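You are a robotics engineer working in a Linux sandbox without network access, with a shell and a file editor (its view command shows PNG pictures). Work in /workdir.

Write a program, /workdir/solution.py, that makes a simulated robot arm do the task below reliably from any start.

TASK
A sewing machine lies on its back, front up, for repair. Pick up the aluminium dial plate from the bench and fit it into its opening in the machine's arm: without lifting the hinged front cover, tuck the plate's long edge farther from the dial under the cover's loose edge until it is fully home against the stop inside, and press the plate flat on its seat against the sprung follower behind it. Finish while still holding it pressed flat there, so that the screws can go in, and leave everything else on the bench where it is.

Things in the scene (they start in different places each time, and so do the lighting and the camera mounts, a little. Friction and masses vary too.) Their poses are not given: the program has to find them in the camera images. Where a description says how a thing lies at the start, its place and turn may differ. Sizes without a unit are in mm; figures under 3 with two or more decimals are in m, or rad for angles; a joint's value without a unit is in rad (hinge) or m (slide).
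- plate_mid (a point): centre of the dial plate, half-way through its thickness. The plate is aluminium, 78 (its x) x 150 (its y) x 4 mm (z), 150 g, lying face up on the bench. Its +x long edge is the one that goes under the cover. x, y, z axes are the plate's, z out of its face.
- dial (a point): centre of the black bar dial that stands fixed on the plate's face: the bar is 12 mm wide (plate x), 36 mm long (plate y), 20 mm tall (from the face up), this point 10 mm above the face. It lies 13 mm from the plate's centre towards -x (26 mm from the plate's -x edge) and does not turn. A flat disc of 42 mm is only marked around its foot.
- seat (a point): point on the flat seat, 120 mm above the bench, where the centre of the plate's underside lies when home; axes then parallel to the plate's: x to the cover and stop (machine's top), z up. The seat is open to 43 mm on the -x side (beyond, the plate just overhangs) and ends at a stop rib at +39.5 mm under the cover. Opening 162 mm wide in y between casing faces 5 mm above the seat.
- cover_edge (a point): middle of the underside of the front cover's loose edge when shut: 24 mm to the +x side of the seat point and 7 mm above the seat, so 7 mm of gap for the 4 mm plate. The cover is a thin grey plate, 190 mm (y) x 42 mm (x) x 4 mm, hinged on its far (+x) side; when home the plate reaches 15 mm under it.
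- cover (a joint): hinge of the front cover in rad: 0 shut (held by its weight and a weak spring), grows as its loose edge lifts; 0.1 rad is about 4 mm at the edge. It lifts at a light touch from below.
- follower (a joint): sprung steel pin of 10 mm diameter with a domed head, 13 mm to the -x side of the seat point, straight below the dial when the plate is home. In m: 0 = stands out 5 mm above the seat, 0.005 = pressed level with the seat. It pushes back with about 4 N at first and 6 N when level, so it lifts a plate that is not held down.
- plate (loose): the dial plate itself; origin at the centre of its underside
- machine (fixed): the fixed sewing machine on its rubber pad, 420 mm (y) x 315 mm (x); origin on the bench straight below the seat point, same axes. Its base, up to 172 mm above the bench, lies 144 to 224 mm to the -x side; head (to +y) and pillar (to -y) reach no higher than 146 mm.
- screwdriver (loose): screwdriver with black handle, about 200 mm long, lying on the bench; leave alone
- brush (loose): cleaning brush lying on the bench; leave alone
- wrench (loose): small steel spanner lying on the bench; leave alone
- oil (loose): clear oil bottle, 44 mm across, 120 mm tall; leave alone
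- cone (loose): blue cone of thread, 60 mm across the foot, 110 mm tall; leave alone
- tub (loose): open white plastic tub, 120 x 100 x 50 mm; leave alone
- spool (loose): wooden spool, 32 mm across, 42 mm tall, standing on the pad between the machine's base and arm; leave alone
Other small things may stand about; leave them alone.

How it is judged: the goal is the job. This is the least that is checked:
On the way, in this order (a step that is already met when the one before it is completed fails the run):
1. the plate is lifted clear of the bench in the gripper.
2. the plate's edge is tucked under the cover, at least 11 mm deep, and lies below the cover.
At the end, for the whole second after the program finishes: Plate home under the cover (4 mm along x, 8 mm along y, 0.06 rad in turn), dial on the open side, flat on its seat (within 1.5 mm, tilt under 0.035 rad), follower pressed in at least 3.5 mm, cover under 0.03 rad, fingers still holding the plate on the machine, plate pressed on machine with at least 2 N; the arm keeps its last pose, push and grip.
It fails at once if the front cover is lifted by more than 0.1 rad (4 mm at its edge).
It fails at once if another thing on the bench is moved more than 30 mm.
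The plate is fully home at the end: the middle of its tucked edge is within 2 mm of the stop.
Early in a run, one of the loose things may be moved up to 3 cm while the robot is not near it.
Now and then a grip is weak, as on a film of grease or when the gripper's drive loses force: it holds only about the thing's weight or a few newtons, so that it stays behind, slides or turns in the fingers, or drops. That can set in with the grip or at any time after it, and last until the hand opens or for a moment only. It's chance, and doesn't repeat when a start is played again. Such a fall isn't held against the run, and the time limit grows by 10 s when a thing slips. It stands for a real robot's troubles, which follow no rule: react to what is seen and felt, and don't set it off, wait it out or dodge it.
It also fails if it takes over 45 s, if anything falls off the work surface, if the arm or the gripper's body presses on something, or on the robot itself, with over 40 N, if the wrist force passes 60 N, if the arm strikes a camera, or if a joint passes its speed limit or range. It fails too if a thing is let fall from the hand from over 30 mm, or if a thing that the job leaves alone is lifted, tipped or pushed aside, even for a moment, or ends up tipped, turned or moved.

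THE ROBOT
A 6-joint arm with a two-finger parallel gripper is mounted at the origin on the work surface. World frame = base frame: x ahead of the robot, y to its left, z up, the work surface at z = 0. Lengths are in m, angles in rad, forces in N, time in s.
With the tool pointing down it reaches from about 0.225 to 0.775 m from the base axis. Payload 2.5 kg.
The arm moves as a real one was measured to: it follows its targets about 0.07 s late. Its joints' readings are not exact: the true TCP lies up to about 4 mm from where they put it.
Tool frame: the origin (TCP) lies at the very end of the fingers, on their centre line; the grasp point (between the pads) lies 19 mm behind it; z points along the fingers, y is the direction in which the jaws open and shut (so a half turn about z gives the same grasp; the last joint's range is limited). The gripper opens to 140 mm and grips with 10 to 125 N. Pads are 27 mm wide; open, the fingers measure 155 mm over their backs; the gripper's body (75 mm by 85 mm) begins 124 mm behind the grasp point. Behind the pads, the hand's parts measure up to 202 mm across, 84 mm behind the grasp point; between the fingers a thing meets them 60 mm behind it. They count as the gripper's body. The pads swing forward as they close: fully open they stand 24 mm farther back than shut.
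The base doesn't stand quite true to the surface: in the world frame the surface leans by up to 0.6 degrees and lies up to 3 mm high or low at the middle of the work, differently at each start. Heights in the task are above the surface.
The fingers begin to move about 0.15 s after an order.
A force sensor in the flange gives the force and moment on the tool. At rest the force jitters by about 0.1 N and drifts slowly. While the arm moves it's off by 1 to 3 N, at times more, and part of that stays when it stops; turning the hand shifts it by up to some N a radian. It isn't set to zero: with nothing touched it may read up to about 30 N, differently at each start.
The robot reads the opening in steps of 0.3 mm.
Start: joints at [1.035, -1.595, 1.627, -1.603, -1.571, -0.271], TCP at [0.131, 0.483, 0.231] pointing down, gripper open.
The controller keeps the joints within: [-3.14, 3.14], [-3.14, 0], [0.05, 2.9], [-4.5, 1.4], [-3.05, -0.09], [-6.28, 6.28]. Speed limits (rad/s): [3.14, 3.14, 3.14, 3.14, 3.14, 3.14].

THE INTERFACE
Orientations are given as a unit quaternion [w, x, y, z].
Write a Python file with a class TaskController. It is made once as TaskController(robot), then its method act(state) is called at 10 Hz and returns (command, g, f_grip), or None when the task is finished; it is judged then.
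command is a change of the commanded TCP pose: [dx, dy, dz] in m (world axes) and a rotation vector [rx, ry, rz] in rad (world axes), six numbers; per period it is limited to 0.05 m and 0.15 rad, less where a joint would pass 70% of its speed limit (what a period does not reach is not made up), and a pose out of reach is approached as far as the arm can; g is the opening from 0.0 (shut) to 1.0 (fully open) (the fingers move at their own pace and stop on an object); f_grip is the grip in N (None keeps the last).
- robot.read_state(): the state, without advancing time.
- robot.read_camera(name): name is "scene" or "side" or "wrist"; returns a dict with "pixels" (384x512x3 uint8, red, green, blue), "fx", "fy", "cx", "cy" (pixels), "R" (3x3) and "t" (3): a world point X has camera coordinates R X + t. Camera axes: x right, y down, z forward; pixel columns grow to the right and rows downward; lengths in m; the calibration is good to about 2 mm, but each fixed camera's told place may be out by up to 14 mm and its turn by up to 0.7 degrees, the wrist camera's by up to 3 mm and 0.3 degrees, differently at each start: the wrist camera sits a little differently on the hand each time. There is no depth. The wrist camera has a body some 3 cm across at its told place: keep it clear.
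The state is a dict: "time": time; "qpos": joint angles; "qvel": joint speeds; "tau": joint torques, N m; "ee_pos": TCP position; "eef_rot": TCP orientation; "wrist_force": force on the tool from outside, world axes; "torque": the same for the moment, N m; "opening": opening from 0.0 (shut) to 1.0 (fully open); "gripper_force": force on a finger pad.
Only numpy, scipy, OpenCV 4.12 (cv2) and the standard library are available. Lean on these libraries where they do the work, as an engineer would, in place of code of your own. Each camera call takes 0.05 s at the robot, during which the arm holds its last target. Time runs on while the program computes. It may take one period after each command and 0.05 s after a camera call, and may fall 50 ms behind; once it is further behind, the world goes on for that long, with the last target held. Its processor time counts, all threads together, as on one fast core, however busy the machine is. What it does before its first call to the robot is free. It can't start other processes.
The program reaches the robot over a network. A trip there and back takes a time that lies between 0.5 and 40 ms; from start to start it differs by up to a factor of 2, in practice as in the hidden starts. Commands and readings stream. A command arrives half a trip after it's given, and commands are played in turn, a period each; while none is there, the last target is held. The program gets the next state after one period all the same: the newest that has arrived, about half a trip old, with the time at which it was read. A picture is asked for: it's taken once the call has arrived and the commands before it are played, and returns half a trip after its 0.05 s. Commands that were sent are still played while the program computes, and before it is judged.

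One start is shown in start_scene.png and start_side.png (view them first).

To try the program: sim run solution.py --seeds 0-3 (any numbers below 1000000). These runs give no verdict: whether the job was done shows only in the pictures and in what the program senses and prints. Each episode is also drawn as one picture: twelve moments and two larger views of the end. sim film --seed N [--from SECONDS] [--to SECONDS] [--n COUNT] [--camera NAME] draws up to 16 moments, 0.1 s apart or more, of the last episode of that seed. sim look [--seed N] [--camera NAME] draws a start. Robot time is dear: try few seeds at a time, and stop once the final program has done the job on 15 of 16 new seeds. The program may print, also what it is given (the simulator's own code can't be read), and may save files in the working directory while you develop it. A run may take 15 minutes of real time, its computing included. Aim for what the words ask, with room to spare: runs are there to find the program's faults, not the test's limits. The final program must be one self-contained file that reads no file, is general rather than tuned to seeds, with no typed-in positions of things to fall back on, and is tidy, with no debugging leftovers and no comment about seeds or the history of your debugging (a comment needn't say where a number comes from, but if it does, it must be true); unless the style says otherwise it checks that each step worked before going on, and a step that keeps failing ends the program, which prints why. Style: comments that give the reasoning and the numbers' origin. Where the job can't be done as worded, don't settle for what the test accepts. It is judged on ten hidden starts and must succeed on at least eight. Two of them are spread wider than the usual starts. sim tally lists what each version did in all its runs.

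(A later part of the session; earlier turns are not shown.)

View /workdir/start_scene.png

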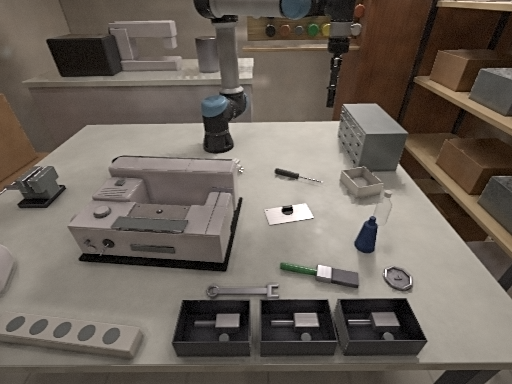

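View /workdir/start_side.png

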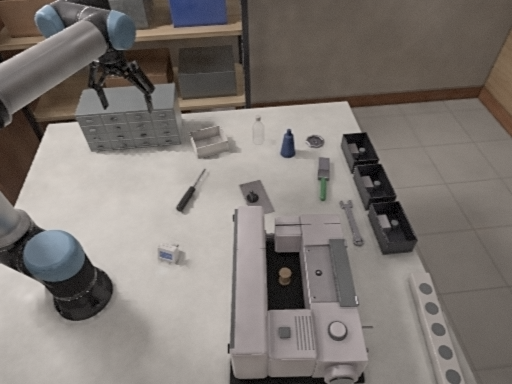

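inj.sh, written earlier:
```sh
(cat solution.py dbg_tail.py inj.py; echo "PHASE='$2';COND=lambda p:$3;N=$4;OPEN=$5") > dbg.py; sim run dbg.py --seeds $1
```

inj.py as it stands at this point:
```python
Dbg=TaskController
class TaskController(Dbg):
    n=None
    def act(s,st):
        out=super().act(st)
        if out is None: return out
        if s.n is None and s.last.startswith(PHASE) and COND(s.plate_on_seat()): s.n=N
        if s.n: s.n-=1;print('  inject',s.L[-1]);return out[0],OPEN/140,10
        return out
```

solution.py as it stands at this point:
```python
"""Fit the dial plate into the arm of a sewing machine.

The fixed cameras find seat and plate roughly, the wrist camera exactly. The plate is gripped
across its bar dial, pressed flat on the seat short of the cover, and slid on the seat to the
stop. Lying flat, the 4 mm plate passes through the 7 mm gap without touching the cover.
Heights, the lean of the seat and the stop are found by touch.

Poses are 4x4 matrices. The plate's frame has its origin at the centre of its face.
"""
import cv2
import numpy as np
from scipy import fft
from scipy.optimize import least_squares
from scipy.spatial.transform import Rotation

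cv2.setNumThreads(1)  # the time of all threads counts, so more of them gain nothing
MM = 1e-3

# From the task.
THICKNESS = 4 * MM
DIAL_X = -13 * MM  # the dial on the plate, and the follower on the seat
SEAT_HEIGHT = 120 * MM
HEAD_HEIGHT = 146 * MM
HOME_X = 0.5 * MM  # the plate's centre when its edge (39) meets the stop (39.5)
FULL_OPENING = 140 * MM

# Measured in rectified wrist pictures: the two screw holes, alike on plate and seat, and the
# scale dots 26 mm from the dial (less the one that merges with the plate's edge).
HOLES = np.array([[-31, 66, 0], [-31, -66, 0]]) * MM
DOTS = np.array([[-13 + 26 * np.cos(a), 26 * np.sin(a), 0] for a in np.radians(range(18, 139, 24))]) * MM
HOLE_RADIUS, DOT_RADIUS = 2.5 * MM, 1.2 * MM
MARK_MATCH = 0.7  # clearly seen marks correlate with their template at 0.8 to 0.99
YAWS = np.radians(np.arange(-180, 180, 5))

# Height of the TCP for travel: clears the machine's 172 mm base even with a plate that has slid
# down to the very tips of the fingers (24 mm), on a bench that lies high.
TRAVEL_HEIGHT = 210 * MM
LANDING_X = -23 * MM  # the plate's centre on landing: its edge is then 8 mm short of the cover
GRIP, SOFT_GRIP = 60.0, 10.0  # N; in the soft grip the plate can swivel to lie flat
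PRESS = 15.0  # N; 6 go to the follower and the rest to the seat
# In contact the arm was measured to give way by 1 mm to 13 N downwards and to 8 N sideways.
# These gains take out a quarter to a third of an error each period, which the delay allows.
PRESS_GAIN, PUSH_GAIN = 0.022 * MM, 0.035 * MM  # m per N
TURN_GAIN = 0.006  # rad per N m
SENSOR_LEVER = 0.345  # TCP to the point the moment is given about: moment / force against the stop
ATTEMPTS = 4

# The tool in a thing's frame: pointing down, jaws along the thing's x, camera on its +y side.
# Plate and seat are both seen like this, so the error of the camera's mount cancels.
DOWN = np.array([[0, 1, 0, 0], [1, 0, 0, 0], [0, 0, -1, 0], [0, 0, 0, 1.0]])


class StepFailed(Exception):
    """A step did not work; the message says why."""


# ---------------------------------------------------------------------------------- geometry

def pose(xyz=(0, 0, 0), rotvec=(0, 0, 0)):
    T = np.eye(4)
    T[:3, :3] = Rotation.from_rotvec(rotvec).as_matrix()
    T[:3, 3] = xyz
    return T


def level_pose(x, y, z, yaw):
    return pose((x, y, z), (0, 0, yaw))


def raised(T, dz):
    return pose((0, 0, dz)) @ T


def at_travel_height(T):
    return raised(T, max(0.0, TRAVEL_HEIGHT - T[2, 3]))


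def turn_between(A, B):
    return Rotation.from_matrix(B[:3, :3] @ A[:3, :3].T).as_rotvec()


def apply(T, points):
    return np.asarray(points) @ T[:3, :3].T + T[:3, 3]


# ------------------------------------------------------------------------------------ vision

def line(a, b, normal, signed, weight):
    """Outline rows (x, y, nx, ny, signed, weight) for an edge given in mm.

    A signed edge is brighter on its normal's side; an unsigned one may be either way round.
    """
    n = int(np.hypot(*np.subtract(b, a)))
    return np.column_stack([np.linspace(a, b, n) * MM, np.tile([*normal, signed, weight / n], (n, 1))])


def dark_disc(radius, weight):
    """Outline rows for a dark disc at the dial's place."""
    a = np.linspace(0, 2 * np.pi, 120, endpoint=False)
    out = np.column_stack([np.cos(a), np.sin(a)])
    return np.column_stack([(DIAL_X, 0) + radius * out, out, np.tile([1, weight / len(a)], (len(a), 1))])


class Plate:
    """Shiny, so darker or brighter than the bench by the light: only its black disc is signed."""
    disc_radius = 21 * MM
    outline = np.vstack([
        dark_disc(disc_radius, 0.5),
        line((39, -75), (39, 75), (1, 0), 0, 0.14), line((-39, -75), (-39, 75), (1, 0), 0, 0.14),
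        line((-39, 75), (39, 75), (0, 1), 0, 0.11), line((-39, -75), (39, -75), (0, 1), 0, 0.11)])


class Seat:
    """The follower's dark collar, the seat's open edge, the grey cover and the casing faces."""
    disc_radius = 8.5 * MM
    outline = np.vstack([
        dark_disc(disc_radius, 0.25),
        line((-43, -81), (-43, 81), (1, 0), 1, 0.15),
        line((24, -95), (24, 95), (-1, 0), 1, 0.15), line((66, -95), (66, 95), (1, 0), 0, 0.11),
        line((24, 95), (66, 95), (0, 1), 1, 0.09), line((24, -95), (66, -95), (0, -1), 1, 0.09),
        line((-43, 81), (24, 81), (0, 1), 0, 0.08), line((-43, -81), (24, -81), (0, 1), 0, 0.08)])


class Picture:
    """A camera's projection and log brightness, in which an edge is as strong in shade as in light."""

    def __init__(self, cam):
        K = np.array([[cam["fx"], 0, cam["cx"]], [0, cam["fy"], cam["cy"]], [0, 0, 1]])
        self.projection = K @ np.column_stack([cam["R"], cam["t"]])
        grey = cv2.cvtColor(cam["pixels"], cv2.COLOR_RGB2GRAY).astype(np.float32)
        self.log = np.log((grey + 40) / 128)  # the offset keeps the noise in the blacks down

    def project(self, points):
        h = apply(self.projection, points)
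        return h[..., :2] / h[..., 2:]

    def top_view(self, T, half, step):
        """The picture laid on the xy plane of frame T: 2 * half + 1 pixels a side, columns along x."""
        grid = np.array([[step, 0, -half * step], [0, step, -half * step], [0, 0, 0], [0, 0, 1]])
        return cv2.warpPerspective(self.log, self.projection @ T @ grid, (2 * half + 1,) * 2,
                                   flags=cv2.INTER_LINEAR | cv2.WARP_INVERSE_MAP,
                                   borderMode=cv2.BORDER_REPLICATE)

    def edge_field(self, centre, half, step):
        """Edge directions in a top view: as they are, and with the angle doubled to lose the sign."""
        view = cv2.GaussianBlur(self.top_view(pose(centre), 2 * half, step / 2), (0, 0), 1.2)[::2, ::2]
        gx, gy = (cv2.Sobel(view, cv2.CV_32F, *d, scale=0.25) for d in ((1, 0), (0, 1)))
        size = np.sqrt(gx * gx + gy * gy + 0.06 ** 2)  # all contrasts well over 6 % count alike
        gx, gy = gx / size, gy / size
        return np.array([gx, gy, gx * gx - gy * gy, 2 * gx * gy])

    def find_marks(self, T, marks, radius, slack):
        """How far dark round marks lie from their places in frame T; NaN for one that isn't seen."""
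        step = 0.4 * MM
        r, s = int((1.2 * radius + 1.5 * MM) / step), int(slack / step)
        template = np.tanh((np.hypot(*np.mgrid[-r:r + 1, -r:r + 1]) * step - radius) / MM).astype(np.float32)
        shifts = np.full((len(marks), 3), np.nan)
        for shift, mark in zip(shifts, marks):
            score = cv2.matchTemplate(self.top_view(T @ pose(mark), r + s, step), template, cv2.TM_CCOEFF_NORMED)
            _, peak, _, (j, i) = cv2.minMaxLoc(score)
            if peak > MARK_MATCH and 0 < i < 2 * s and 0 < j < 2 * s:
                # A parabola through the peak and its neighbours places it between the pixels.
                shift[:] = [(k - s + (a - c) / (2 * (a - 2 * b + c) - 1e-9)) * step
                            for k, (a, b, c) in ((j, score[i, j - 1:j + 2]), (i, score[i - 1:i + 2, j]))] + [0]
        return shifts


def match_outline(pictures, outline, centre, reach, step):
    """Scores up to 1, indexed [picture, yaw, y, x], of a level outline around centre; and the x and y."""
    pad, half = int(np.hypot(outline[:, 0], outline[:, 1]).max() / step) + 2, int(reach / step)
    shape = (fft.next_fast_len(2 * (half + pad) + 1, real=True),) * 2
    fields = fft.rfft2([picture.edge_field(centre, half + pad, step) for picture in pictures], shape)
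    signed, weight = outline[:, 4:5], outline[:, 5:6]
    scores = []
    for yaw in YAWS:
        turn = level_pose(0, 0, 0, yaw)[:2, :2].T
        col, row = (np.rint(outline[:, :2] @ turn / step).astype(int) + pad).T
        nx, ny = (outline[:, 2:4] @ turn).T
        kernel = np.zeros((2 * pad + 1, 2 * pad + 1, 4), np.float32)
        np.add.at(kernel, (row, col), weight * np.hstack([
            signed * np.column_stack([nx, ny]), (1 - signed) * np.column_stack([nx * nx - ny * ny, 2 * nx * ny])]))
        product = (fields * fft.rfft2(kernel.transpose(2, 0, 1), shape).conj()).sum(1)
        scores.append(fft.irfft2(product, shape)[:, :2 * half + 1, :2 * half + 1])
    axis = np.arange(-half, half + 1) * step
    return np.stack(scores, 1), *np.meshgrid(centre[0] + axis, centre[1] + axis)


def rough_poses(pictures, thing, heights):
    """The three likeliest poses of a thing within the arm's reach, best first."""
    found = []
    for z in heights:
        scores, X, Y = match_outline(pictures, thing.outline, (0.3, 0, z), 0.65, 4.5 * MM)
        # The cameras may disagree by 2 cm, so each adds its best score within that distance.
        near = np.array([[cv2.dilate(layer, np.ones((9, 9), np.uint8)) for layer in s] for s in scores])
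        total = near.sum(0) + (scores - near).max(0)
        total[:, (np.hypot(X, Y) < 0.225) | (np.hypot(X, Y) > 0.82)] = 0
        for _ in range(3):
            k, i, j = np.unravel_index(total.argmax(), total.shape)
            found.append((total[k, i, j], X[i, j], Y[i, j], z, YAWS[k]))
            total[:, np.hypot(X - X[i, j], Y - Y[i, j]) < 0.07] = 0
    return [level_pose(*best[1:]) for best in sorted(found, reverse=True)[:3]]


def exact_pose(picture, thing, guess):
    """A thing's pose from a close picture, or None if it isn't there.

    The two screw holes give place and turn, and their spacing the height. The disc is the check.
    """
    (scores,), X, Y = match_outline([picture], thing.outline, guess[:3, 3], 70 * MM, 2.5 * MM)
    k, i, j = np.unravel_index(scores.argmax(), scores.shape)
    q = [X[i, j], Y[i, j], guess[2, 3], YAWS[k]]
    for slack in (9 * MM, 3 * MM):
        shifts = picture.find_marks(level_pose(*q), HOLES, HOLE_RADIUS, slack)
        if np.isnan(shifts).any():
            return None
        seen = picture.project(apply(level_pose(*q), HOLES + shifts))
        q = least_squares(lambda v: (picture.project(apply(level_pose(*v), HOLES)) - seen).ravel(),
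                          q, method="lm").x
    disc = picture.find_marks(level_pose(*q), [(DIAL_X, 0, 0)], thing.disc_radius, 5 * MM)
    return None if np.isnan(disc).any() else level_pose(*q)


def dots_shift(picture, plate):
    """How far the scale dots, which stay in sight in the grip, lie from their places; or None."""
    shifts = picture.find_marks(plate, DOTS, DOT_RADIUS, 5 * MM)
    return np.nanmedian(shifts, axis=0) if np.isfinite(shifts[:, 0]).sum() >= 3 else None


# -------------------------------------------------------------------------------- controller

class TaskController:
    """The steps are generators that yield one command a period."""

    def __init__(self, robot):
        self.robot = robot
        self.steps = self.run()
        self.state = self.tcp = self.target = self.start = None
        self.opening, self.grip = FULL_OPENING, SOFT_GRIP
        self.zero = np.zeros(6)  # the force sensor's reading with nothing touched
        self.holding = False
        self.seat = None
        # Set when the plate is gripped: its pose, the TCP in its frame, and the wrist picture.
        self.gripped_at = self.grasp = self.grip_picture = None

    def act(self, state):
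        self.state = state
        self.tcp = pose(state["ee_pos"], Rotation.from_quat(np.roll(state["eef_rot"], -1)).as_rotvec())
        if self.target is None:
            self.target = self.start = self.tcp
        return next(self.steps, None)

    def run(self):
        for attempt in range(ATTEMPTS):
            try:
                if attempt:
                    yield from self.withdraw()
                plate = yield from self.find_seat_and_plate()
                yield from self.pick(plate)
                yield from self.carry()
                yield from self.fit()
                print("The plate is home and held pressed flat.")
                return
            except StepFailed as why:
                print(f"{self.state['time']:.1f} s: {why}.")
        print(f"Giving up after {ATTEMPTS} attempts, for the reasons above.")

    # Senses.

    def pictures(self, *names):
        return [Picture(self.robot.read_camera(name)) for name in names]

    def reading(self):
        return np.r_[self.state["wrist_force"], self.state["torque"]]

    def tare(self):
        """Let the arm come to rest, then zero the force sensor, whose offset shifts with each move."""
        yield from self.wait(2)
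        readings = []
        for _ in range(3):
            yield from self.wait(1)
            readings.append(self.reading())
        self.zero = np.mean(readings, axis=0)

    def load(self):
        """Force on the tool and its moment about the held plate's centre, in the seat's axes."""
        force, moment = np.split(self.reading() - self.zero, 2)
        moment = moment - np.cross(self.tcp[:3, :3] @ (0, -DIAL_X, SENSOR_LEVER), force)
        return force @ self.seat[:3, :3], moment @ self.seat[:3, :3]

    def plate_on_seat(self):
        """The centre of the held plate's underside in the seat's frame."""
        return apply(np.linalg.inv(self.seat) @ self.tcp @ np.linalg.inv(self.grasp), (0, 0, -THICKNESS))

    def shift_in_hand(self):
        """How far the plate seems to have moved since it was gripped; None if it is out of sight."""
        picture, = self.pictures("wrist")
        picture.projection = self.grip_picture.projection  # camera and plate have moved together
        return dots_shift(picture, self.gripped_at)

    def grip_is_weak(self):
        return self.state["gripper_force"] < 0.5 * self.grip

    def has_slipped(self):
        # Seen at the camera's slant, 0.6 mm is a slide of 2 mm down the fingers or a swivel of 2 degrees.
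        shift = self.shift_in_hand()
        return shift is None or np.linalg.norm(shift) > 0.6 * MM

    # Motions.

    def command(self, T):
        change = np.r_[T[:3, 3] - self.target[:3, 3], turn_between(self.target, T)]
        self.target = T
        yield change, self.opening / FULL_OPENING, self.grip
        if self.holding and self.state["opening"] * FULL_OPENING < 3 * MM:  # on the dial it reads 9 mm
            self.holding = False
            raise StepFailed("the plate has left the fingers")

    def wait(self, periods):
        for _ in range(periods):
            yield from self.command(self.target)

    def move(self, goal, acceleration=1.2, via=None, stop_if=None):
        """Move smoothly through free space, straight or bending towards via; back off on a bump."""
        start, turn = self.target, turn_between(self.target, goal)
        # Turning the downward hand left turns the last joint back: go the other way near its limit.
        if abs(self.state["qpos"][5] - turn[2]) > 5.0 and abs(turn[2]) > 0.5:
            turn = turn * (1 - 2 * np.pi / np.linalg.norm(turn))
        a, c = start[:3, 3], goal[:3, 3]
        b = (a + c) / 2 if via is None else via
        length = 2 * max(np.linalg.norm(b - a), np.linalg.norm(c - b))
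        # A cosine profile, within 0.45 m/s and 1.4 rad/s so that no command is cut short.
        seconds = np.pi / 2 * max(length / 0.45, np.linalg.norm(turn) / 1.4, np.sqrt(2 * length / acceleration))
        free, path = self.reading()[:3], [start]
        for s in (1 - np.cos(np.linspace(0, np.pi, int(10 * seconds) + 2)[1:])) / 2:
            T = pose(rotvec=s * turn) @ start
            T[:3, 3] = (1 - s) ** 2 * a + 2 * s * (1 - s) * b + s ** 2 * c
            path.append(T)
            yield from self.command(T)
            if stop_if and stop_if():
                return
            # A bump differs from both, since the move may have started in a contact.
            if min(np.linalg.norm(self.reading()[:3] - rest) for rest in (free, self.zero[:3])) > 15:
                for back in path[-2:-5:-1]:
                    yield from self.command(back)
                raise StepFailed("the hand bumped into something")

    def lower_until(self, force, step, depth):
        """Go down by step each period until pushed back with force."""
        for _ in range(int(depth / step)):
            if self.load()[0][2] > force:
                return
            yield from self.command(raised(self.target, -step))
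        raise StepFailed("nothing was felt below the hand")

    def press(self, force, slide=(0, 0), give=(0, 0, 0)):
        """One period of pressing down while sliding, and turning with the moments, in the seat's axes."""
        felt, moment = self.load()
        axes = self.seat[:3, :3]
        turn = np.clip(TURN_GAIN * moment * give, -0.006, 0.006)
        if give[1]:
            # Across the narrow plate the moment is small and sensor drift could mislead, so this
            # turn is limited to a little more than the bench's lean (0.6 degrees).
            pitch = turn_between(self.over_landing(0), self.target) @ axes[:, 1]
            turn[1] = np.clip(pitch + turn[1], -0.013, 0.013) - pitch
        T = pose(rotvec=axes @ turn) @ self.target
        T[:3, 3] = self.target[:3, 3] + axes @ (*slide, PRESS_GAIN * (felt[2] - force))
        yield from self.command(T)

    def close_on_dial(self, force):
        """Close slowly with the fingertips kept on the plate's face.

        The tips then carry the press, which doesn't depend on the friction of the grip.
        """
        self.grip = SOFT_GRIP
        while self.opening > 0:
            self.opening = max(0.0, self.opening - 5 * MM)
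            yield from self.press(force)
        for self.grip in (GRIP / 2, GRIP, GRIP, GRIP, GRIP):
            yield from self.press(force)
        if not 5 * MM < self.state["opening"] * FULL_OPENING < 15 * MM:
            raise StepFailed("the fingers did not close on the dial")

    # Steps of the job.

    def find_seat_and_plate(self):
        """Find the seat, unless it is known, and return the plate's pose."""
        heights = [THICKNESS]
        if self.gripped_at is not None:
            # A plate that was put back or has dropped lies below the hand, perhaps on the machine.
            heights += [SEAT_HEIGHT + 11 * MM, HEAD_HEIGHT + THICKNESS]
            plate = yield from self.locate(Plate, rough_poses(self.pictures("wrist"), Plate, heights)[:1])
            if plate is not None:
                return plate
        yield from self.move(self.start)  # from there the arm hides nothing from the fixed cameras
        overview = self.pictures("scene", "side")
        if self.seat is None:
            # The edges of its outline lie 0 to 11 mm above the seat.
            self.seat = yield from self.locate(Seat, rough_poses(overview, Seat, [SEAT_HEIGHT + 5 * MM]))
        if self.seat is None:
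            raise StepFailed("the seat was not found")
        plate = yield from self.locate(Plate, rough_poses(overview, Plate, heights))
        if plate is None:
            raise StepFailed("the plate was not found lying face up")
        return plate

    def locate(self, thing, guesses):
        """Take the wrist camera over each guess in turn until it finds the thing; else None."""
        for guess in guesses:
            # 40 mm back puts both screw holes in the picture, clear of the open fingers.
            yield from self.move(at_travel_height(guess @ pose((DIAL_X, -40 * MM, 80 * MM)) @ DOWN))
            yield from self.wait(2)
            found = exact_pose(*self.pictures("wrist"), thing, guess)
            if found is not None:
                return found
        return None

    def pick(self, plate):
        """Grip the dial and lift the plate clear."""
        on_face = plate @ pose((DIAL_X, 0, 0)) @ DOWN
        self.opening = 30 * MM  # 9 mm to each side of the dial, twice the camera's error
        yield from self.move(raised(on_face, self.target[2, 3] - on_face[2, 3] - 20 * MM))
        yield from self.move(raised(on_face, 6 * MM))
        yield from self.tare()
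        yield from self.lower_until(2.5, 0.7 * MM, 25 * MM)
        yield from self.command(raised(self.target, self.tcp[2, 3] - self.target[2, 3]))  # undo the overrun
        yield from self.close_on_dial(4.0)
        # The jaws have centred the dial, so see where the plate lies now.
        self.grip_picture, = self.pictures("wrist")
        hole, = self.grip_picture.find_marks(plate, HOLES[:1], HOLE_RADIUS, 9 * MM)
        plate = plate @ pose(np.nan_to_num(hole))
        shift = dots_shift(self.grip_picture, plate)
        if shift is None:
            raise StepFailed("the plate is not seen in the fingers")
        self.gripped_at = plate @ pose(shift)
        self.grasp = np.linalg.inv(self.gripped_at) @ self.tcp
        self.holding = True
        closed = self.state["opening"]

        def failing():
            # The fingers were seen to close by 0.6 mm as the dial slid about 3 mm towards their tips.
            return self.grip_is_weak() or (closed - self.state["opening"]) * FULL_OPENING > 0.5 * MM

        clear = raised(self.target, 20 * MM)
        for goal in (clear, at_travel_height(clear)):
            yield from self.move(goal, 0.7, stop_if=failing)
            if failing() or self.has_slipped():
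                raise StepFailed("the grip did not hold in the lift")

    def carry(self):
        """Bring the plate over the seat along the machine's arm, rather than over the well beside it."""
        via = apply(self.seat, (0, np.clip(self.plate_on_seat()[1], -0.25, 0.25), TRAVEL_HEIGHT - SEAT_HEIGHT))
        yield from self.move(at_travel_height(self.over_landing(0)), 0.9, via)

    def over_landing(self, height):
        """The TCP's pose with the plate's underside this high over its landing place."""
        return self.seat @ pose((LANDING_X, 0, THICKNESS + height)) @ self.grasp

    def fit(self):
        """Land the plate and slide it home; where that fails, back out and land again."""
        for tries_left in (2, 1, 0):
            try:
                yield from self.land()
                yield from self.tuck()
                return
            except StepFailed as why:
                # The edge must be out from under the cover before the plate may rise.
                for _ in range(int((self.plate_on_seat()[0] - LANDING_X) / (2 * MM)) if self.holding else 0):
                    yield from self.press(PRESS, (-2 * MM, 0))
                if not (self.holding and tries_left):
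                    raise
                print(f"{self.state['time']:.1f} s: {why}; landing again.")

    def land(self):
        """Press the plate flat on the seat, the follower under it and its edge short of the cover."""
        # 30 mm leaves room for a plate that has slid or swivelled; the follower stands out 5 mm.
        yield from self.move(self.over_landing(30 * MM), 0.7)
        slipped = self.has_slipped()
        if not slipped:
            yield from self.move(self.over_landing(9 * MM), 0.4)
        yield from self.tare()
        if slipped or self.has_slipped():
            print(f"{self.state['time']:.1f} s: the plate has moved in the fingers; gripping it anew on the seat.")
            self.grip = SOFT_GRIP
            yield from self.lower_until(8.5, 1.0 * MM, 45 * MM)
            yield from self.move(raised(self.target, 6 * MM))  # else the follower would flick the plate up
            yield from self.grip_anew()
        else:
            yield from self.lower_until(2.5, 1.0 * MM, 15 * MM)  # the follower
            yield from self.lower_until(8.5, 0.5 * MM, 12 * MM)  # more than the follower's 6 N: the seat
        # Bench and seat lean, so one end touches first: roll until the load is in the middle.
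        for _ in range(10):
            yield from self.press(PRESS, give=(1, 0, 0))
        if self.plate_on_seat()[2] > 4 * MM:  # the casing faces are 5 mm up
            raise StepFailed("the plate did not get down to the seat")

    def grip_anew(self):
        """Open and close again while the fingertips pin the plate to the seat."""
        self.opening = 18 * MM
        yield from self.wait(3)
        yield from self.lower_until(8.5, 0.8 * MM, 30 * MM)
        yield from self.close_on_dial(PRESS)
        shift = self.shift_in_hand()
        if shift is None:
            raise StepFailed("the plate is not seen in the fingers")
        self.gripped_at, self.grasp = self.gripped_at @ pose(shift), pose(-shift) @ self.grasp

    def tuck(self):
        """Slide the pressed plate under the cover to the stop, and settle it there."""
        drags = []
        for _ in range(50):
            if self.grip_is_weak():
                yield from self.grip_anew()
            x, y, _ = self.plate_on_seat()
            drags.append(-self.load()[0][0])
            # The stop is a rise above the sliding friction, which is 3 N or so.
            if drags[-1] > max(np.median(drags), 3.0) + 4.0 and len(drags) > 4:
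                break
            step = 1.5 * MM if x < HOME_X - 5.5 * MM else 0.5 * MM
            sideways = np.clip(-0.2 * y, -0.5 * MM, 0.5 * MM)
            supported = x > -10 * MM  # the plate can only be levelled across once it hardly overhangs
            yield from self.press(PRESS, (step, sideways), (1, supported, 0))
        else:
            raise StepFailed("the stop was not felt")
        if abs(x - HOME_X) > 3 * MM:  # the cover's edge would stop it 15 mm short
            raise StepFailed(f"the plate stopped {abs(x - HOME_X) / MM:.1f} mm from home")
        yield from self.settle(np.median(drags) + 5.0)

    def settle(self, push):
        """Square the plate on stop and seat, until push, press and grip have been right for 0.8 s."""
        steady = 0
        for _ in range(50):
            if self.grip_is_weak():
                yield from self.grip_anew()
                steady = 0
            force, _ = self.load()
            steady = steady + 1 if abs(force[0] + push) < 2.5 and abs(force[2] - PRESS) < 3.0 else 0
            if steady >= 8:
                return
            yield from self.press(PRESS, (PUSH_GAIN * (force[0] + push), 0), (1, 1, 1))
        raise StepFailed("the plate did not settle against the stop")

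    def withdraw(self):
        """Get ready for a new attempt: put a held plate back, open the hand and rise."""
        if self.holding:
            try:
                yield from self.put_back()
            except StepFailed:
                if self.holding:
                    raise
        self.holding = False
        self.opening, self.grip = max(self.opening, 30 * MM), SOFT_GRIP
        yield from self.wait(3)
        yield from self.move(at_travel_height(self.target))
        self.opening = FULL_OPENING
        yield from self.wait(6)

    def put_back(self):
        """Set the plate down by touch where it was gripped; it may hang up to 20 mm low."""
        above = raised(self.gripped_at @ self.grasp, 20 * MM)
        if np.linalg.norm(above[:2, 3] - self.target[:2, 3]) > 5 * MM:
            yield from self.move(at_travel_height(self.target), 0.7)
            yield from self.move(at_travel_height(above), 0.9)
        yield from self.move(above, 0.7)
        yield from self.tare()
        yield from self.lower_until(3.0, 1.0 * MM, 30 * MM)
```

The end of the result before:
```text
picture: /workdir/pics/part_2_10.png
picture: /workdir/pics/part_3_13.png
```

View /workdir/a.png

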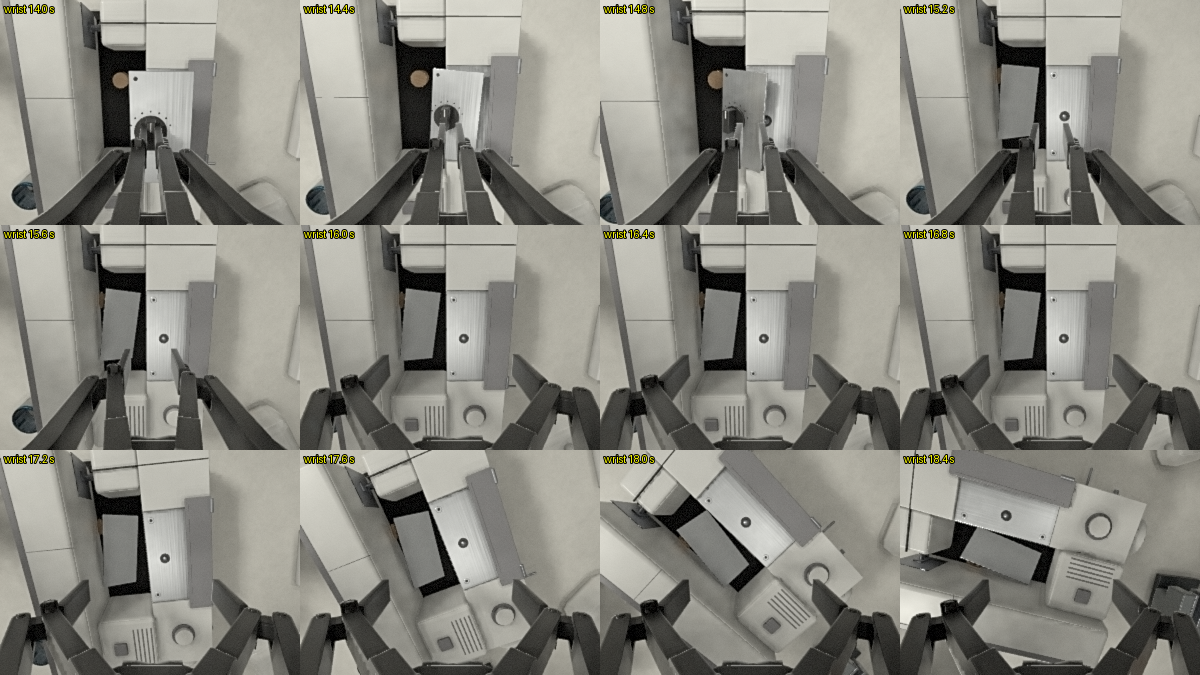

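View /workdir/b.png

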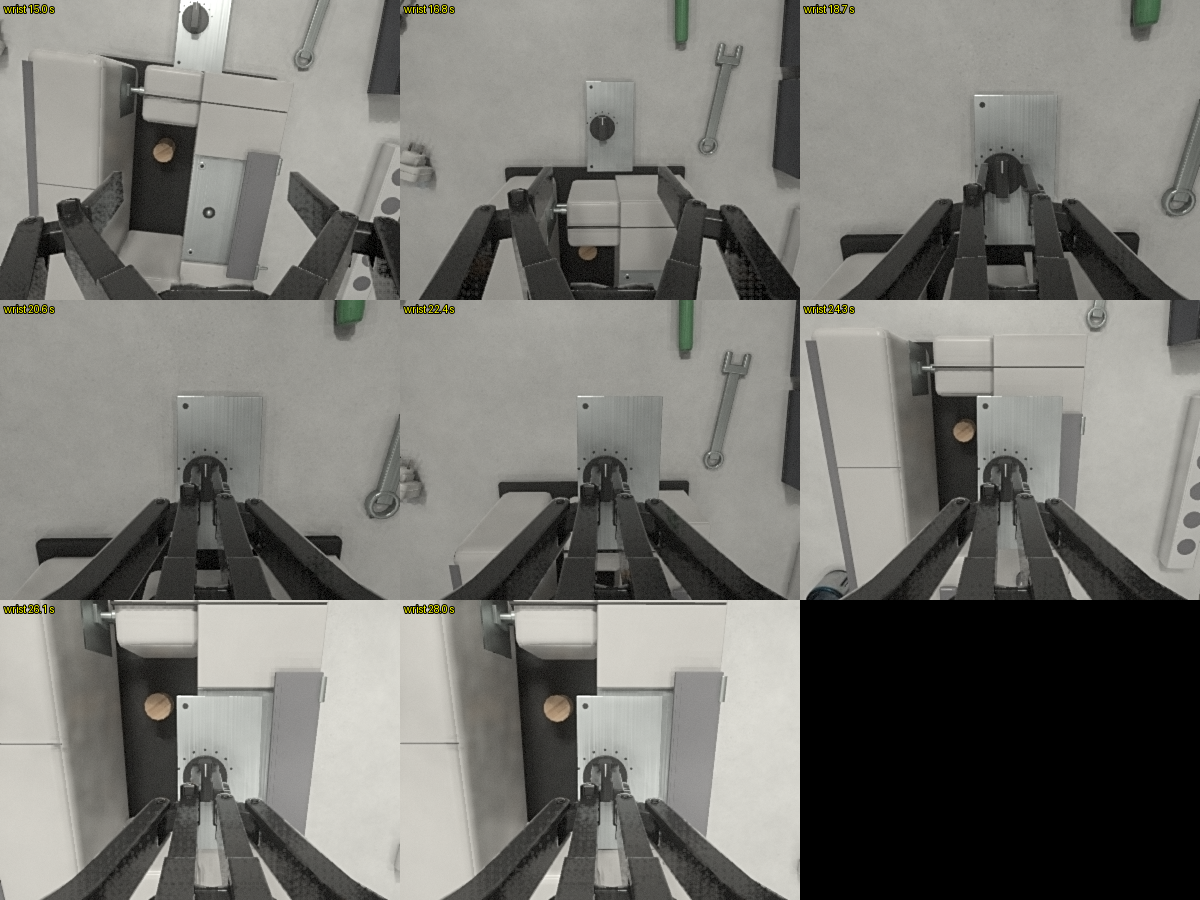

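```bash
cd /workdir; cat > t4.py <<'E'
from solution import *
import pickle,glob
np.set_printoptions(precision=2,suppress=True,linewidth=200)
sets=[]
for f in sorted(glob.glob('data/p[12]_*')):
    D=pickle.load(open(f,'rb'));sets.append((f,D['scene'],D['side']))
for f in sorted(glob.glob('data/c_*')):
    C=pickle.load(open(f,'rb'));sets.append((f,C[0][2],C[1][2]))
for f,a,b in sets:
    o=f[5:14]
    for th,z in((Plate,.004),(Seat,.125)):
        sc,X,Y=match_outline([Picture(a),Picture(b)],th.outline,(.3,0,z),.65,.0045)
        sc[:,:,(np.hypot(X,Y)<.225)|(np.hypot(X,Y)>.82)]=0
        for s in sc:
            k,i,j=np.unravel_index(s.argmax(),s.shape);v=s.max();s[:,np.hypot(X-X[i,j],Y-Y[i,j])<.07]=0
            o+=f' | {X[i,j]:.2f},{Y[i,j]:5.2f} {v:.2f}/{s.max():.2f}'
    print(o)
E
python3 t4.py
```

```text
p1_459571 | 0.38, 0.26 0.88/0.61 | 0.38, 0.27 0.82/0.58 | 0.65,-0.09 0.69/0.53 | 0.64,-0.09 0.78/0.49
p1_464863 | 0.47, 0.27 0.82/0.59 | 0.48, 0.27 0.78/0.51 | 0.61,-0.12 0.65/0.46 | 0.62,-0.12 0.75/0.46
p1_472756 | 0.51, 0.25 0.76/0.61 | 0.49, 0.24 0.86/0.60 | 0.65,-0.07 0.61/0.43 | 0.61,-0.09 0.80/0.50
p1_474134 | 0.51, 0.38 0.89/0.61 | 0.50, 0.37 0.69/0.58 | 0.65,-0.04 0.44/0.43 | 0.64,-0.05 0.80/0.49
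p1_479952 | 0.52, 0.32 0.73/0.59 | 0.54, 0.32 0.66/0.58 | 0.57,-0.23 0.61/0.44 | 0.58,-0.22 0.74/0.43
p1_500068 | 0.55, 0.30 0.91/0.59 | 0.56, 0.31 0.77/0.65 | 0.63,-0.05 0.60/0.49 | 0.63,-0.06 0.80/0.49
p2_450296 | 0.46, 0.44 0.84/0.62 | 0.46, 0.44 0.92/0.57 | 0.62, 0.01 0.45/0.45 | 0.62, 0.02 0.78/0.50
p2_485750 | 0.43, 0.27 0.87/0.66 | 0.44, 0.28 0.68/0.52 | 0.57,-0.05 0.63/0.49 | 0.57,-0.04 0.80/0.50
c_450296. | 0.46, 0.44 0.84/0.62 | 0.46, 0.44 0.92/0.57 | 0.62, 0.01 0.45/0.45 | 0.62, 0.02 0.78/0.50
c_463012. | 0.55, 0.39 0.64/0.59 | 0.53, 0.40 0.77/0.59 | 0.63,-0.02 0.65/0.48 | 0.61,-0.01 0.78/0.48
c_468228. | 0.45, 0.44 0.86/0.60 | 0.45, 0.45 0.76/0.53 | 0.54,-0.24 0.64/0.47 | 0.55,-0.23 0.78/0.43
c_468722. | 0.42, 0.27 0.90/0.60 | 0.41, 0.27 0.89/0.60 | 0.60,-0.13 0.61/0.42 | 0.59,-0.14 0.81/0.50
c_483890. | 0.44, 0.19 0.82/0.56 | 0.42, 0.17 0.59/0.54 | 0.64,-0.16 0.58/0.49 | 0.61,-0.18 0.69/0.53
c_488992. | 0.58, 0.26 0.86/0.59 | 0.57, 0.26 0.63/0.53 | 0.61,-0.09 0.59/0.45 | 0.60,-0.09 0.78/0.50
c_492018. | 0.40, 0.28 0.66/0.58 | 0.40, 0.30 0.66/0.49 | 0.57,-0.19 0.58/0.46 | 0.56,-0.19 0.74/0.44
```

```bash
cd /workdir; python3 - <<'E'
s=open('solution.py').read()
def rep(a,b):
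    global s
    assert s.count(a)==1,a
    s=s.replace(a,b)
def between(a,b,new):
    global s
    i=s.index(a);j=s.index(b,i);s=s[:i]+new+s[j:]
rep('''LANDING_X = -23 * MM  # the plate's centre on landing: its edge is then 8 mm short of the cover
''','''LANDING_X = -20 * MM  # the plate's centre on landing: its edge is then 5 mm short of the cover
ARM_MIDDLE_X = 10 * MM  # the top of the machine's arm, cover included, spans -43 to 66 mm
''')
rep('''        total = near.sum(0) + (scores - near).max(0)
''','''        total = (near.sum(0) + (scores - near).max(0)) / len(pictures)
        # The thing may be hidden from one camera. False matches score about 0.15 more in one alone.
        total = np.maximum(total, scores.max(0) - 0.15)
''')
between('def exact_pose','    for slack in (9','''def outline_pose(picture, thing, guess):
    """The best fit of a thing's outline near guess in a close picture, and its score."""
    (scores,), X, Y = match_outline([picture], thing.outline, guess[:3, 3], 70 * MM, 2.5 * MM)
    k, i, j = np.unravel_index(scores.argmax(), scores.shape)
    return level_pose(X[i, j], Y[i, j], guess[2, 3], YAWS[k]), scores.max()


def exact_pose(picture, thing, guess):
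    """A thing's pose from its marks in a close picture, or None if they aren't there.

    The two screw holes give place and turn, and their spacing the height. The disc is the check.
    """
    q = [*guess[:3, 3], np.arctan2(guess[1, 0], guess[0, 0])]
''')
rep('''class StepFailed(Exception):
    """A step did not work; the message says why."""
''','''class StepFailed(Exception):
    """A step did not work; the message says why."""


class NotFound(StepFailed):
    """A thing was at none of its likely places, so another attempt won't help."""
''')
between('''                print(f"{self.state['time']:.1f} s: {why}.")''','    # Senses','''                print(f"{self.state['time']:.1f} s: {why}.")
                if isinstance(why, NotFound):
                    break
        print("Giving up, for the reasons above.")

''')
rep('StepFailed("the seat was not','NotFound("the seat was not');rep('StepFailed("the plate was not found','NotFound("the plate was not found')
between('''        for guess in guesses:''','        return None\n\n    def pick','''        for guess in guesses:
            # 40 mm back puts both screw holes in the picture, clear of the open fingers.
            # A second look is taken from a little elsewhere, in case of glare.
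            for back in (40 * MM, 15 * MM):
                yield from self.move(at_travel_height(guess @ pose((DIAL_X, -back, 80 * MM)) @ DOWN))
                yield from self.wait(2)
                picture, = self.pictures("wrist")
                guess, score = outline_pose(picture, thing, guess)
                found = exact_pose(picture, thing, guess)
                if found is not None and np.linalg.norm(turn_between(self.target, found @ DOWN)) < 0.3:
                    return found
                if found is None and score < 0.55:  # the real things score 0.65 and more
                    break
''')
rep('''        yield from self.move(raised(on_face, 6 * MM))
        yield from self.tare()
        yield from self.lower_until(2.5, 0.7 * MM, 25 * MM)
''','''        # The height is seen to 4 mm or so; less well if a dropped plate has come to rest aslant.
        yield from self.move(raised(on_face, 16 * MM if self.dropped else 7 * MM))
        yield from self.tare()
        yield from self.lower_until(2.5, 0.8 * MM, 35 * MM)
''')
rep('''        self.grip_picture, = self.pictures("wrist")
''','''        self.grip_picture, = self.pictures("wrist")
        if self.grasp is not None:
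            plate = self.tcp @ np.linalg.inv(self.grasp)  # the first grip, on the flat, gave the best height
''')
rep('''        self.holding = True
''','''        self.holding, self.dropped = True, False
''')
rep('''            self.holding = False
            raise StepFailed("the plate has left''','''            self.holding, self.dropped = False, True
            raise StepFailed("the plate has left''')
rep('''        self.holding = False
        self.seat = None''','''        self.holding = self.dropped = False
        self.seat = None''')
rep('''        T[:3, 3] = self.target[:3, 3] + axes @ (*slide, PRESS_GAIN * (felt[2] - force))
''','''        # Roll about the place where the plate bears, so that rolling doesn't take the load off.
        bearing = np.clip(moment[0] / max(felt[2], 5.0), -75 * MM, 75 * MM)
        T[:3, 3] = self.target[:3, 3] + axes @ (*slide, PRESS_GAIN * (felt[2] - force) - turn[0] * bearing)
''')
between('    def carry','    def fit','''    def carry(self):
        """Bring the plate over the seat.

        It comes in low along the middle of the machine's arm: should it drop, it stays on top
        and doesn't fall into the well beside the arm, where it would be lost.
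        """
        y = np.clip(self.plate_on_seat()[1], -0.3, 0.3)
        via = apply(self.seat, (ARM_MIDDLE_X + DIAL_X, y, TRAVEL_HEIGHT - SEAT_HEIGHT))
        yield from self.move(self.over_seat(ARM_MIDDLE_X, HEAD_HEIGHT - SEAT_HEIGHT + 10 * MM), 0.9, via)

    def over_seat(self, x=0.0, height=0.0):
        """The TCP's pose with the centre of the plate's underside at this x and height over the seat."""
        return self.seat @ pose((x, 0, THICKNESS + height)) @ self.grasp

''')
rep('self.over_landing(0), self.target','self.over_seat(), self.target')
between('        # 30 mm leaves room','    def grip_anew','''        # Stop 4 mm over the follower, and higher by as much as a slipped plate may hang low.
        height = min(9 * MM + 4 * self.slip(), 30 * MM)
        corner = self.over_seat(LANDING_X, max(height, self.plate_on_seat()[2]))[:3, 3]
        yield from self.move(self.over_seat(LANDING_X, height), 0.6, corner)
        yield from self.tare()
        if self.slip() > SLIP_LIMIT:
            print(f"{self.state['time']:.1f} s: the plate has moved in the fingers; gripping it anew on the seat.")
            self.grip = SOFT_GRIP
            yield from self.lower_until(8.5, 1.0 * MM, 45 * MM)
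            yield from self.move(raised(self.target, 5 * MM))  # else the follower would flick the plate up
            yield from self.grip_anew()
        else:
            yield from self.lower_until(2.5, 1.0 * MM, 15 * MM)  # the follower
            yield from self.lower_until(8.5, 0.5 * MM, 12 * MM)  # more than the follower's 6 N: the seat
        # One end touches first, which gives over 0.6 N m: roll until the load is in the middle.
        steady = 0
        for _ in range(50):
            force, moment = self.load()
            steady = steady + 1 if abs(moment[0]) < 0.25 and abs(force[2] - PRESS) < 3.0 else 0
            if steady >= 3:
                break
            yield from self.press(PRESS, give=(1, 0, 0))
        if steady < 3 or self.plate_on_seat()[2] > 3 * MM:  # the casing faces are 5 mm up
            raise StepFailed("the plate did not come to lie flat on the seat")

''')
between('    def has_slipped','    # Motions','''    def slip(self):
        shift = self.shift_in_hand()
        return np.inf if shift is None else np.linalg.norm(shift)

''')
rep('if failing() or self.has_slipped():','if failing() or self.slip() > SLIP_LIMIT:')
rep('ATTEMPTS = 4\n','''# Seen at the wrist camera's slant, this is a slide of 2 mm down the fingers or a swivel of 2 degrees.
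SLIP_LIMIT = 0.6 * MM
ATTEMPTS = 4
''')
open('solution.py','w').write(s)
E
sed -i 's/over_landing(0)/over_seat()/' dbg_tail.py; sed -i "s/print('  inject',s.L\[-1\]);//" inj.py
sh inj.sh 13 carry 'p[1]<.33' 4 12.5;  sh inj.sh 10 carry 'p[1]<.03' 4 12.5; sh inj.sh 12 carry 'p[1]<.15' 1 11.6
```

```text
seed 13: ran (33.81 s, 1.71 s of it while the program computed)
  peaks (forces smoothed over 0.04 s; joint_speed as a share of its limit): {'wrist_N': 20.95, 'joint_speed': 0.4}
  printed:
    10.43 pick/close_on_dial/press o8.9 g61.5 F[1.14 0.39 4.02] M[-0.03  0.17  0.01] P[-210.07  361.78 -119.05] R[ 0.    0.08 39.5 ]
      grip 13.28 carry/move o11.6 g7.8 F[-0.22  1.71 -1.63] M[-0.53 -0.04 -0.11] P[-76.57 285.68  79.7 ] R[ 0.    0.04 19.75]
    13.8 s: the plate has left the fingers.
    22.30 pick/close_on_dial/press o8.9 g61.2 F[0.75 0.18 4.68] M[-0.02  0.13  0.01] P[ -33.82  292.81 -119.94] R[0.02 0.07 6.8 ]
    29.58 fit/land/press o8.9 g62.0 F[-2.73  0.76 13.86] M[ 0.09  0.01 -0.01] P[-19.52  -0.16  -0.97] R[ 0.14 -0.    0.  ]
    The plate is home and held pressed flat.
    32.48 fit/tuck/settle/press o8.9 g62.1 F[-7.72 -0.86 15.22] M[0.06 0.12 0.01] P[ 0.73 -0.06 -1.11] R[ 0.21  0.15 -0.03]
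    log 468722 seat [ 0.6  -0.14  0.12] plate [0.59 0.16 0.  ]
seed 13 drawn, picture: /workdir/pics/film_20_13.png
1 run
seed 10: ran (41.4 s, 2.98 s of it while the program computed)
  peaks (forces smoothed over 0.04 s; joint_speed as a share of its limit): {'wrist_N': 13.4, 'joint_speed': 0.41}
  printed:
    10.42 pick/close_on_dial/press o8.9 g61.2 F[0.94 0.7  4.5 ] M[-0.15  0.18 -0.01] P[-208.94  432.01 -118.61] R[-0.02  0.08 24.78]
      shift 14.4 [0.16 0.31]
      grip 14.44 carry/move o11.6 g7.8 F[-0.18 -0.04 -1.54] M[-0.21  0.02 -0.04] P[ 9.83  2.83 36.21] R[ 0. -0. -0.]
    15.0 s: the plate has left the fingers.
    22.06 pick/close_on_dial/press o9.4 g60.6 F[-2.27  0.75  7.27] M[ 0.01 -0.16  0.01] P[ 4.12 -0.54  6.43] R[0.   0.08 0.61]
    22.3 s: the grip did not hold in the lift.
    30.90 pick/close_on_dial/press o9.4 g60.1 F[-2.49  0.59  7.27] M[ 0.06 -0.25  0.04] P[ 3.02 -0.65  6.24] R[0.   0.08 0.69]
    31.2 s: the grip did not hold in the lift.
    39.79 pick/close_on_dial/press o9.4 g60.3 F[-2.36  0.6   7.65] M[ 0.05 -0.21  0.03] P[ 1.98 -0.77  6.07] R[0.   0.08 0.78]
    40.1 s: the grip did not hold in the lift.
    Giving up, for the reasons above.
    40.08 pick/move o8.9 g57.9 F[ 0.18 -0.17 -2.44] M[0.06 0.07 0.01] P[ 1.68 -0.62  9.73] R[0.   0.08 0.78]
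    log 492018 seat [ 0.56 -0.2   0.12] plate [ 0.56 -0.2   0.13]
seed 10 drawn, picture: /workdir/pics/film_21_10.png
1 run
seed 12: ran (22.63 s, 1.1 s of it while the program computed)
  peaks (forces smoothed over 0.04 s; joint_speed as a share of its limit): {'wrist_N': 24.05, 'joint_speed': 0.35}
  printed:
    10.62 pick/close_on_dial/press o8.9 g61.6 F[0.88 0.76 4.69] M[-0.1   0.12  0.  ] P[-137.65  408.54 -122.89] R[-0.01  0.1  54.25]
      grip 14.26 carry/move o11.1 g17.9 F[ 0.12 -0.2  -1.5 ] M[-0.09 -0.04 -0.11] P[ 8.07 68.31 47.19] R[-0.    0.    2.45]
      grip 14.36 carry/move o8.9 g57.9 F[-0.72 -0.97 -2.16] M[ 0.15 -0.34 -0.11] P[ 9.2  44.52 43.32] R[-0.   0.   1.1]
    18.21 fit/land/press o8.9 g62.4 F[-3.31  0.77 15.99] M[ 0.02  0.1  -0.01] P[-19.38   0.03  -1.  ] R[ 0.34  0.   -0.  ]
    The plate is home and held pressed flat.
    21.31 fit/tuck/settle/press o8.9 g62.0 F[-8.76 -0.03 15.27] M[-0.14 -0.04 -0.  ] P[ 1.05 -0.02 -0.77] R[ 0.23 -0.    0.04]
    log 463012 seat [ 0.61 -0.02  0.13] plate [0.53 0.4  0.01]
seed 12 drawn, picture: /workdir/pics/film_22_12.png
1 run
```

```bash
cd /workdir; python3 - <<'E'
s=open('solution.py').read()
def rep(a,b):
    global s
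    assert s.count(a)==1,a
    s=s.replace(a,b)
def between(a,b,new):
    global s
    i=s.index(a);j=s.index(b,i);s=s[:i]+new+s[j:]
between('''        closed = self.state["opening"]''','    def carry','''
    def lift(self):
        """Lift the plate, first a little so that a failing grip costs no fall."""
        clear = raised(self.target, 20 * MM)
        yield from self.move(clear, 0.7, stop_if=self.grip_is_weak)
        if self.target[2, 3] < clear[2, 3] - MM or self.grip_is_weak() or self.slip() > SLIP_LIMIT:
            raise StepFailed("the grip did not hold as the plate came up")
        closed = self.state["opening"]

        def failing():
            # The fingers close by some 0.6 mm when the dial slides 3 mm towards their tips.
            return self.grip_is_weak() or (closed - self.state["opening"]) * FULL_OPENING > 0.5 * MM

        yield from self.move(at_travel_height(clear), 0.7, stop_if=failing)
        if self.target[2, 3] < TRAVEL_HEIGHT - MM or self.grip_is_weak() or self.slip() > SLIP_LIMIT:
            raise StepFailed("the grip did not hold in the lift")

''')
rep('''"""Grip the dial and lift the plate clear."""''','''"""Feel for the plate's face and grip the dial."""''')
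rep('''                yield from self.carry()
''','''                yield from self.lift()
                yield from self.carry()
''')
rep('''    def slip(self):
        shift = self.shift_in_hand()
        return np.inf if shift is None else np.linalg.norm(shift)''','''    def slip(self):
        """The shift along the plate, which is where a slide or a swivel shows; the jaws fix it across."""
        shift = self.shift_in_hand()
        return np.inf if shift is None else abs(shift[1])''')
# a watched move raises by itself, which is simpler than testing where it stopped
rep('''            if stop_if and stop_if():
                return
''','''            if grip_failing and grip_failing():
                raise StepFailed("the grip was felt to give way")
''')
rep('via=None, stop_if=None','via=None, grip_failing=None')
s=s.replace('stop_if=','grip_failing=')
rep('self.target[2, 3] < clear[2, 3] - MM or self.grip_is_weak() or ','')
rep('self.target[2, 3] < TRAVEL_HEIGHT - MM or self.grip_is_weak() or ','')
rep('the grip did not hold as the plate came up','the plate slipped as it came up');rep('the grip did not hold in the lift','the plate slipped in the lift')
open('solution.py','w').write(s)
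E
sh inj.sh 10 carry 'p[1]<.03' 4 12.5; sh inj.sh 12 carry 'p[1]<.2' 2 11.9; sh inj.sh 9 fit/tuck 'p[0]>-.008' 4 12
```

```text
seed 10: ran (40.03 s, 2.62 s of it while the program computed)
  peaks (forces smoothed over 0.04 s; joint_speed as a share of its limit): {'wrist_N': 21.84, 'joint_speed': 0.41}
  printed:
    10.48 pick/close_on_dial/press o8.9 g61.2 F[1.08 0.3  4.27] M[ 0.02  0.18 -0.  ] P[-208.84  432.06 -118.63] R[-0.02  0.08 24.78]
      shift 14.5 [0.19 0.3 ]
      grip 14.51 carry/move o11.6 g7.8 F[-0.42  0.13 -1.8 ] M[-0.28 -0.07 -0.04] P[ 9.83  2.82 36.22] R[-0.  0.  0.]
    15.1 s: the plate has left the fingers.
    22.27 pick/close_on_dial/press o11.9 g15.3 F[-0.28  0.38  6.52] M[-0.03 -0.15  0.  ] P[ 3.31 -0.95  6.66] R[0.   0.09 0.69]
    22.4 s: the grip was felt to give way.
      grip 22.65 withdraw/put_back/move o11.1 g15.2 F[ 0.39 -0.32 -2.45] M[ 0.13  0.13 -0.  ] P[ 2.75 -0.72 12.43] R[-0.04 -0.    0.69]
      grip 22.75 withdraw/put_back/move o8.1 g65.3 F[ 0.44  0.02 -1.87] M[ 0.01  0.16 -0.01] P[ 2.98 -0.81 18.49] R[-0.04 -0.02  0.69]
    30.72 pick/close_on_dial/press o9.4 g60.4 F[-2.49  1.03  7.92] M[-0.1  -0.26  0.03] P[ 2.02 -0.72  6.19] R[0.   0.09 0.74]
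      shift 31.2 [-0.47  0.06]
      shift 32.0 [-0.48  0.05]
      shift 32.8 [-0.48  0.08]
      shift 34.2 [-0.49  0.06]
    35.70 fit/land/press o8.9 g59.6 F[-3.58  1.31 15.73] M[ 0.09  0.12 -0.01] P[-19.56  -0.2    1.44] R[0.01 0.   0.  ]
    The plate is home and held pressed flat.
    38.70 fit/tuck/settle/press o8.9 g59.4 F[-8.56  0.05 14.66] M[0.12 0.18 0.01] P[ 2.03 -0.03  1.18] R[-0.02  0.74 -0.12]
    log 492018 seat [ 0.56 -0.2   0.12] plate [ 0.56 -0.2   0.13]
seed 10 drawn, picture: /workdir/pics/film_23_10.png
1 run
seed 12: ran (24.02 s, 1.0 s of it while the program computed)
  peaks (forces smoothed over 0.04 s; joint_speed as a share of its limit): {'wrist_N': 24.18, 'joint_speed': 0.35}
  printed:
    10.52 pick/close_on_dial/press o8.9 g61.6 F[0.75 0.81 4.28] M[-0.1   0.06  0.  ] P[-137.7   408.5  -122.88] R[-0.01  0.1  54.27]
      grip 13.96 carry/move o11.4 g14.5 F[ 0.05  0.6  -1.7 ] M[-0.3  -0.07 -0.12] P[  2.9  125.6   56.13] R[-0.    0.01  6.63]
      grip 14.06 carry/move o11.9 g1.6 F[ 0.92 -0.14 -1.33] M[-0.09  0.24 -0.11] P[ 6.07 95.66 51.53] R[-0.    0.01  4.31]
      grip 14.16 carry/move o9.1 g54.3 F[ 0.02  0.82 -1.52] M[-0.44 -0.08 -0.13] P[ 8.09 68.29 47.19] R[-0.    0.    2.45]
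      grip 15.83 fit/land/tare o11.4 g13.1 F[-0.67  0.84 -1.11] M[-0.37 -0.28 -0.13] P[-20.09   0.01   9.22] R[ 0.  0. -0.]
      shift 15.9 [0.  0.9]
    15.9 s: the plate has moved in the fingers; gripping it anew on the seat.
      grip 15.93 fit/land/tare o8.3 g65.3 F[-0.05 -0.16  0.1 ] M[ 0.05 -0.    0.01] P[-20.09   0.01   9.21] R[ 0.  0. -0.]
      grip 16.31 fit/land/lower_until o10.6 g26.5 F[ 0.28 -0.34  0.24] M[0.13 0.11 0.02] P[-20.09   0.01   7.07] R[ 0.  0. -0.]
      grip 17.61 fit/land/grip_anew o15.2 g1.6 F[-2.93 -0.31  3.07] M[ 0.09 -0.19  0.01] P[-19.75  -0.06   2.75] R[ 0.  0. -0.]
      grip 18.91 fit/land/grip_anew/close_on_dial/press o10.4 g36.5 F[ 1.13 -0.02 16.26] M[0.06 0.32 0.  ] P[-18.84  -0.13  -1.18] R[ 0.  0. -0.]
      grip 19.01 fit/land/grip_anew/close_on_dial/press o8.9 g63.2 F[ 1.54  0.26 17.52] M[-0.04  0.44 -0.  ] P[-18.75  -0.15  -1.04] R[ 0.  0. -0.]
    19.59 fit/land/press o8.9 g63.0 F[ 2.11  0.25 15.52] M[ 0.    0.27 -0.  ] P[-18.69  -0.    -1.03] R[ 0.04 -0.   -0.  ]
    The plate is home and held pressed flat.
    22.69 fit/tuck/settle/press o8.9 g62.7 F[-9.11 -0.9  15.43] M[ 0.16 -0.03  0.02] P[ 1.08  0.02 -0.81] R[0.03 0.04 0.07]
    log 463012 seat [ 0.61 -0.02  0.13] plate [0.53 0.4  0.01]
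seed 12 drawn, picture: /workdir/pics/film_24_12.png
1 run
seed 9: ran (27.82 s, 1.03 s of it while the program computed)
  peaks (forces smoothed over 0.04 s; joint_speed as a share of its limit): {'wrist_N': 22.04, 'joint_speed': 0.54}
  printed:
    12.13 pick/close_on_dial/press o8.9 g61.5 F[1.12 0.66 4.52] M[-0.2   0.2   0.01] P[  22.45  349.59 -122.78] R[  -0.12   -0.01 -179.04]
    20.93 fit/land/press o8.9 g62.6 F[-3.23  1.93 16.44] M[-0.09  0.08 -0.03] P[-19.46  -0.22  -1.68] R[-0.12 -0.   -0.  ]
      grip 22.02 fit/tuck/press o11.4 g14.2 F[-1.46 -0.96  7.82] M[ 0.02 -0.02 -0.  ] P[-4.47  0.03 -1.86] R[-0.15  0.2   0.  ]
      grip 22.12 fit/tuck/grip_anew o11.9 g4.9 F[-2.03 -0.16  9.1 ] M[ 0.05  0.17 -0.  ] P[-3.38  0.15 -2.29] R[-0.15  0.2   0.  ]
      grip 22.62 fit/tuck/grip_anew/close_on_dial/press o11.4 g15.1 F[ 0.34 -0.18 10.75] M[ 0.12  0.19 -0.01] P[-2.92  0.16 -2.23] R[-0.15  0.2   0.  ]
      grip 22.82 fit/tuck/grip_anew/close_on_dial/press o10.4 g39.6 F[-0.88  0.43 14.67] M[ 0.07  0.15 -0.02] P[-2.84  0.12 -2.19] R[-0.15  0.2   0.  ]
      shift 23.2 [-0.28 -0.31]
      grip 24.31 fit/tuck/grip_anew o14.7 g6.4 F[ 0.87 -0.41 13.22] M[0.03 0.03 0.  ] P[ 0.61  0.   -2.5 ] R[0.09 0.52 0.  ]
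      grip 24.71 fit/tuck/grip_anew/close_on_dial/press o11.4 g15.9 F[-1.33 -0.17 11.96] M[ 0.13  0.14 -0.04] P[ 0.47 -0.01 -2.46] R[0.09 0.52 0.  ]
      grip 24.91 fit/tuck/grip_anew/close_on_dial/press o10.4 g34.5 F[-4.81  0.68 17.38] M[-0.06  0.06 -0.07] P[ 0.58 -0.02 -2.35] R[0.09 0.52 0.  ]
      grip 25.01 fit/tuck/grip_anew/close_on_dial/press o8.9 g62.7 F[-5.33  0.5  18.78] M[ 0.08  0.09 -0.07] P[ 0.59 -0.04 -2.21] R[0.09 0.52 0.  ]
    The plate is home and held pressed flat.
    26.49 fit/tuck/settle/press o8.9 g62.3 F[-9.63 -0.19 15.25] M[ 0.02 -0.16  0.  ] P[ 0.84 -0.05 -2.13] R[ 0.11  0.41 -0.05]
    log 488992 seat [ 0.61 -0.09  0.12] plate [0.59 0.26 0.  ]
seed 9 drawn, picture: /workdir/pics/film_25_9.png
1 run
```

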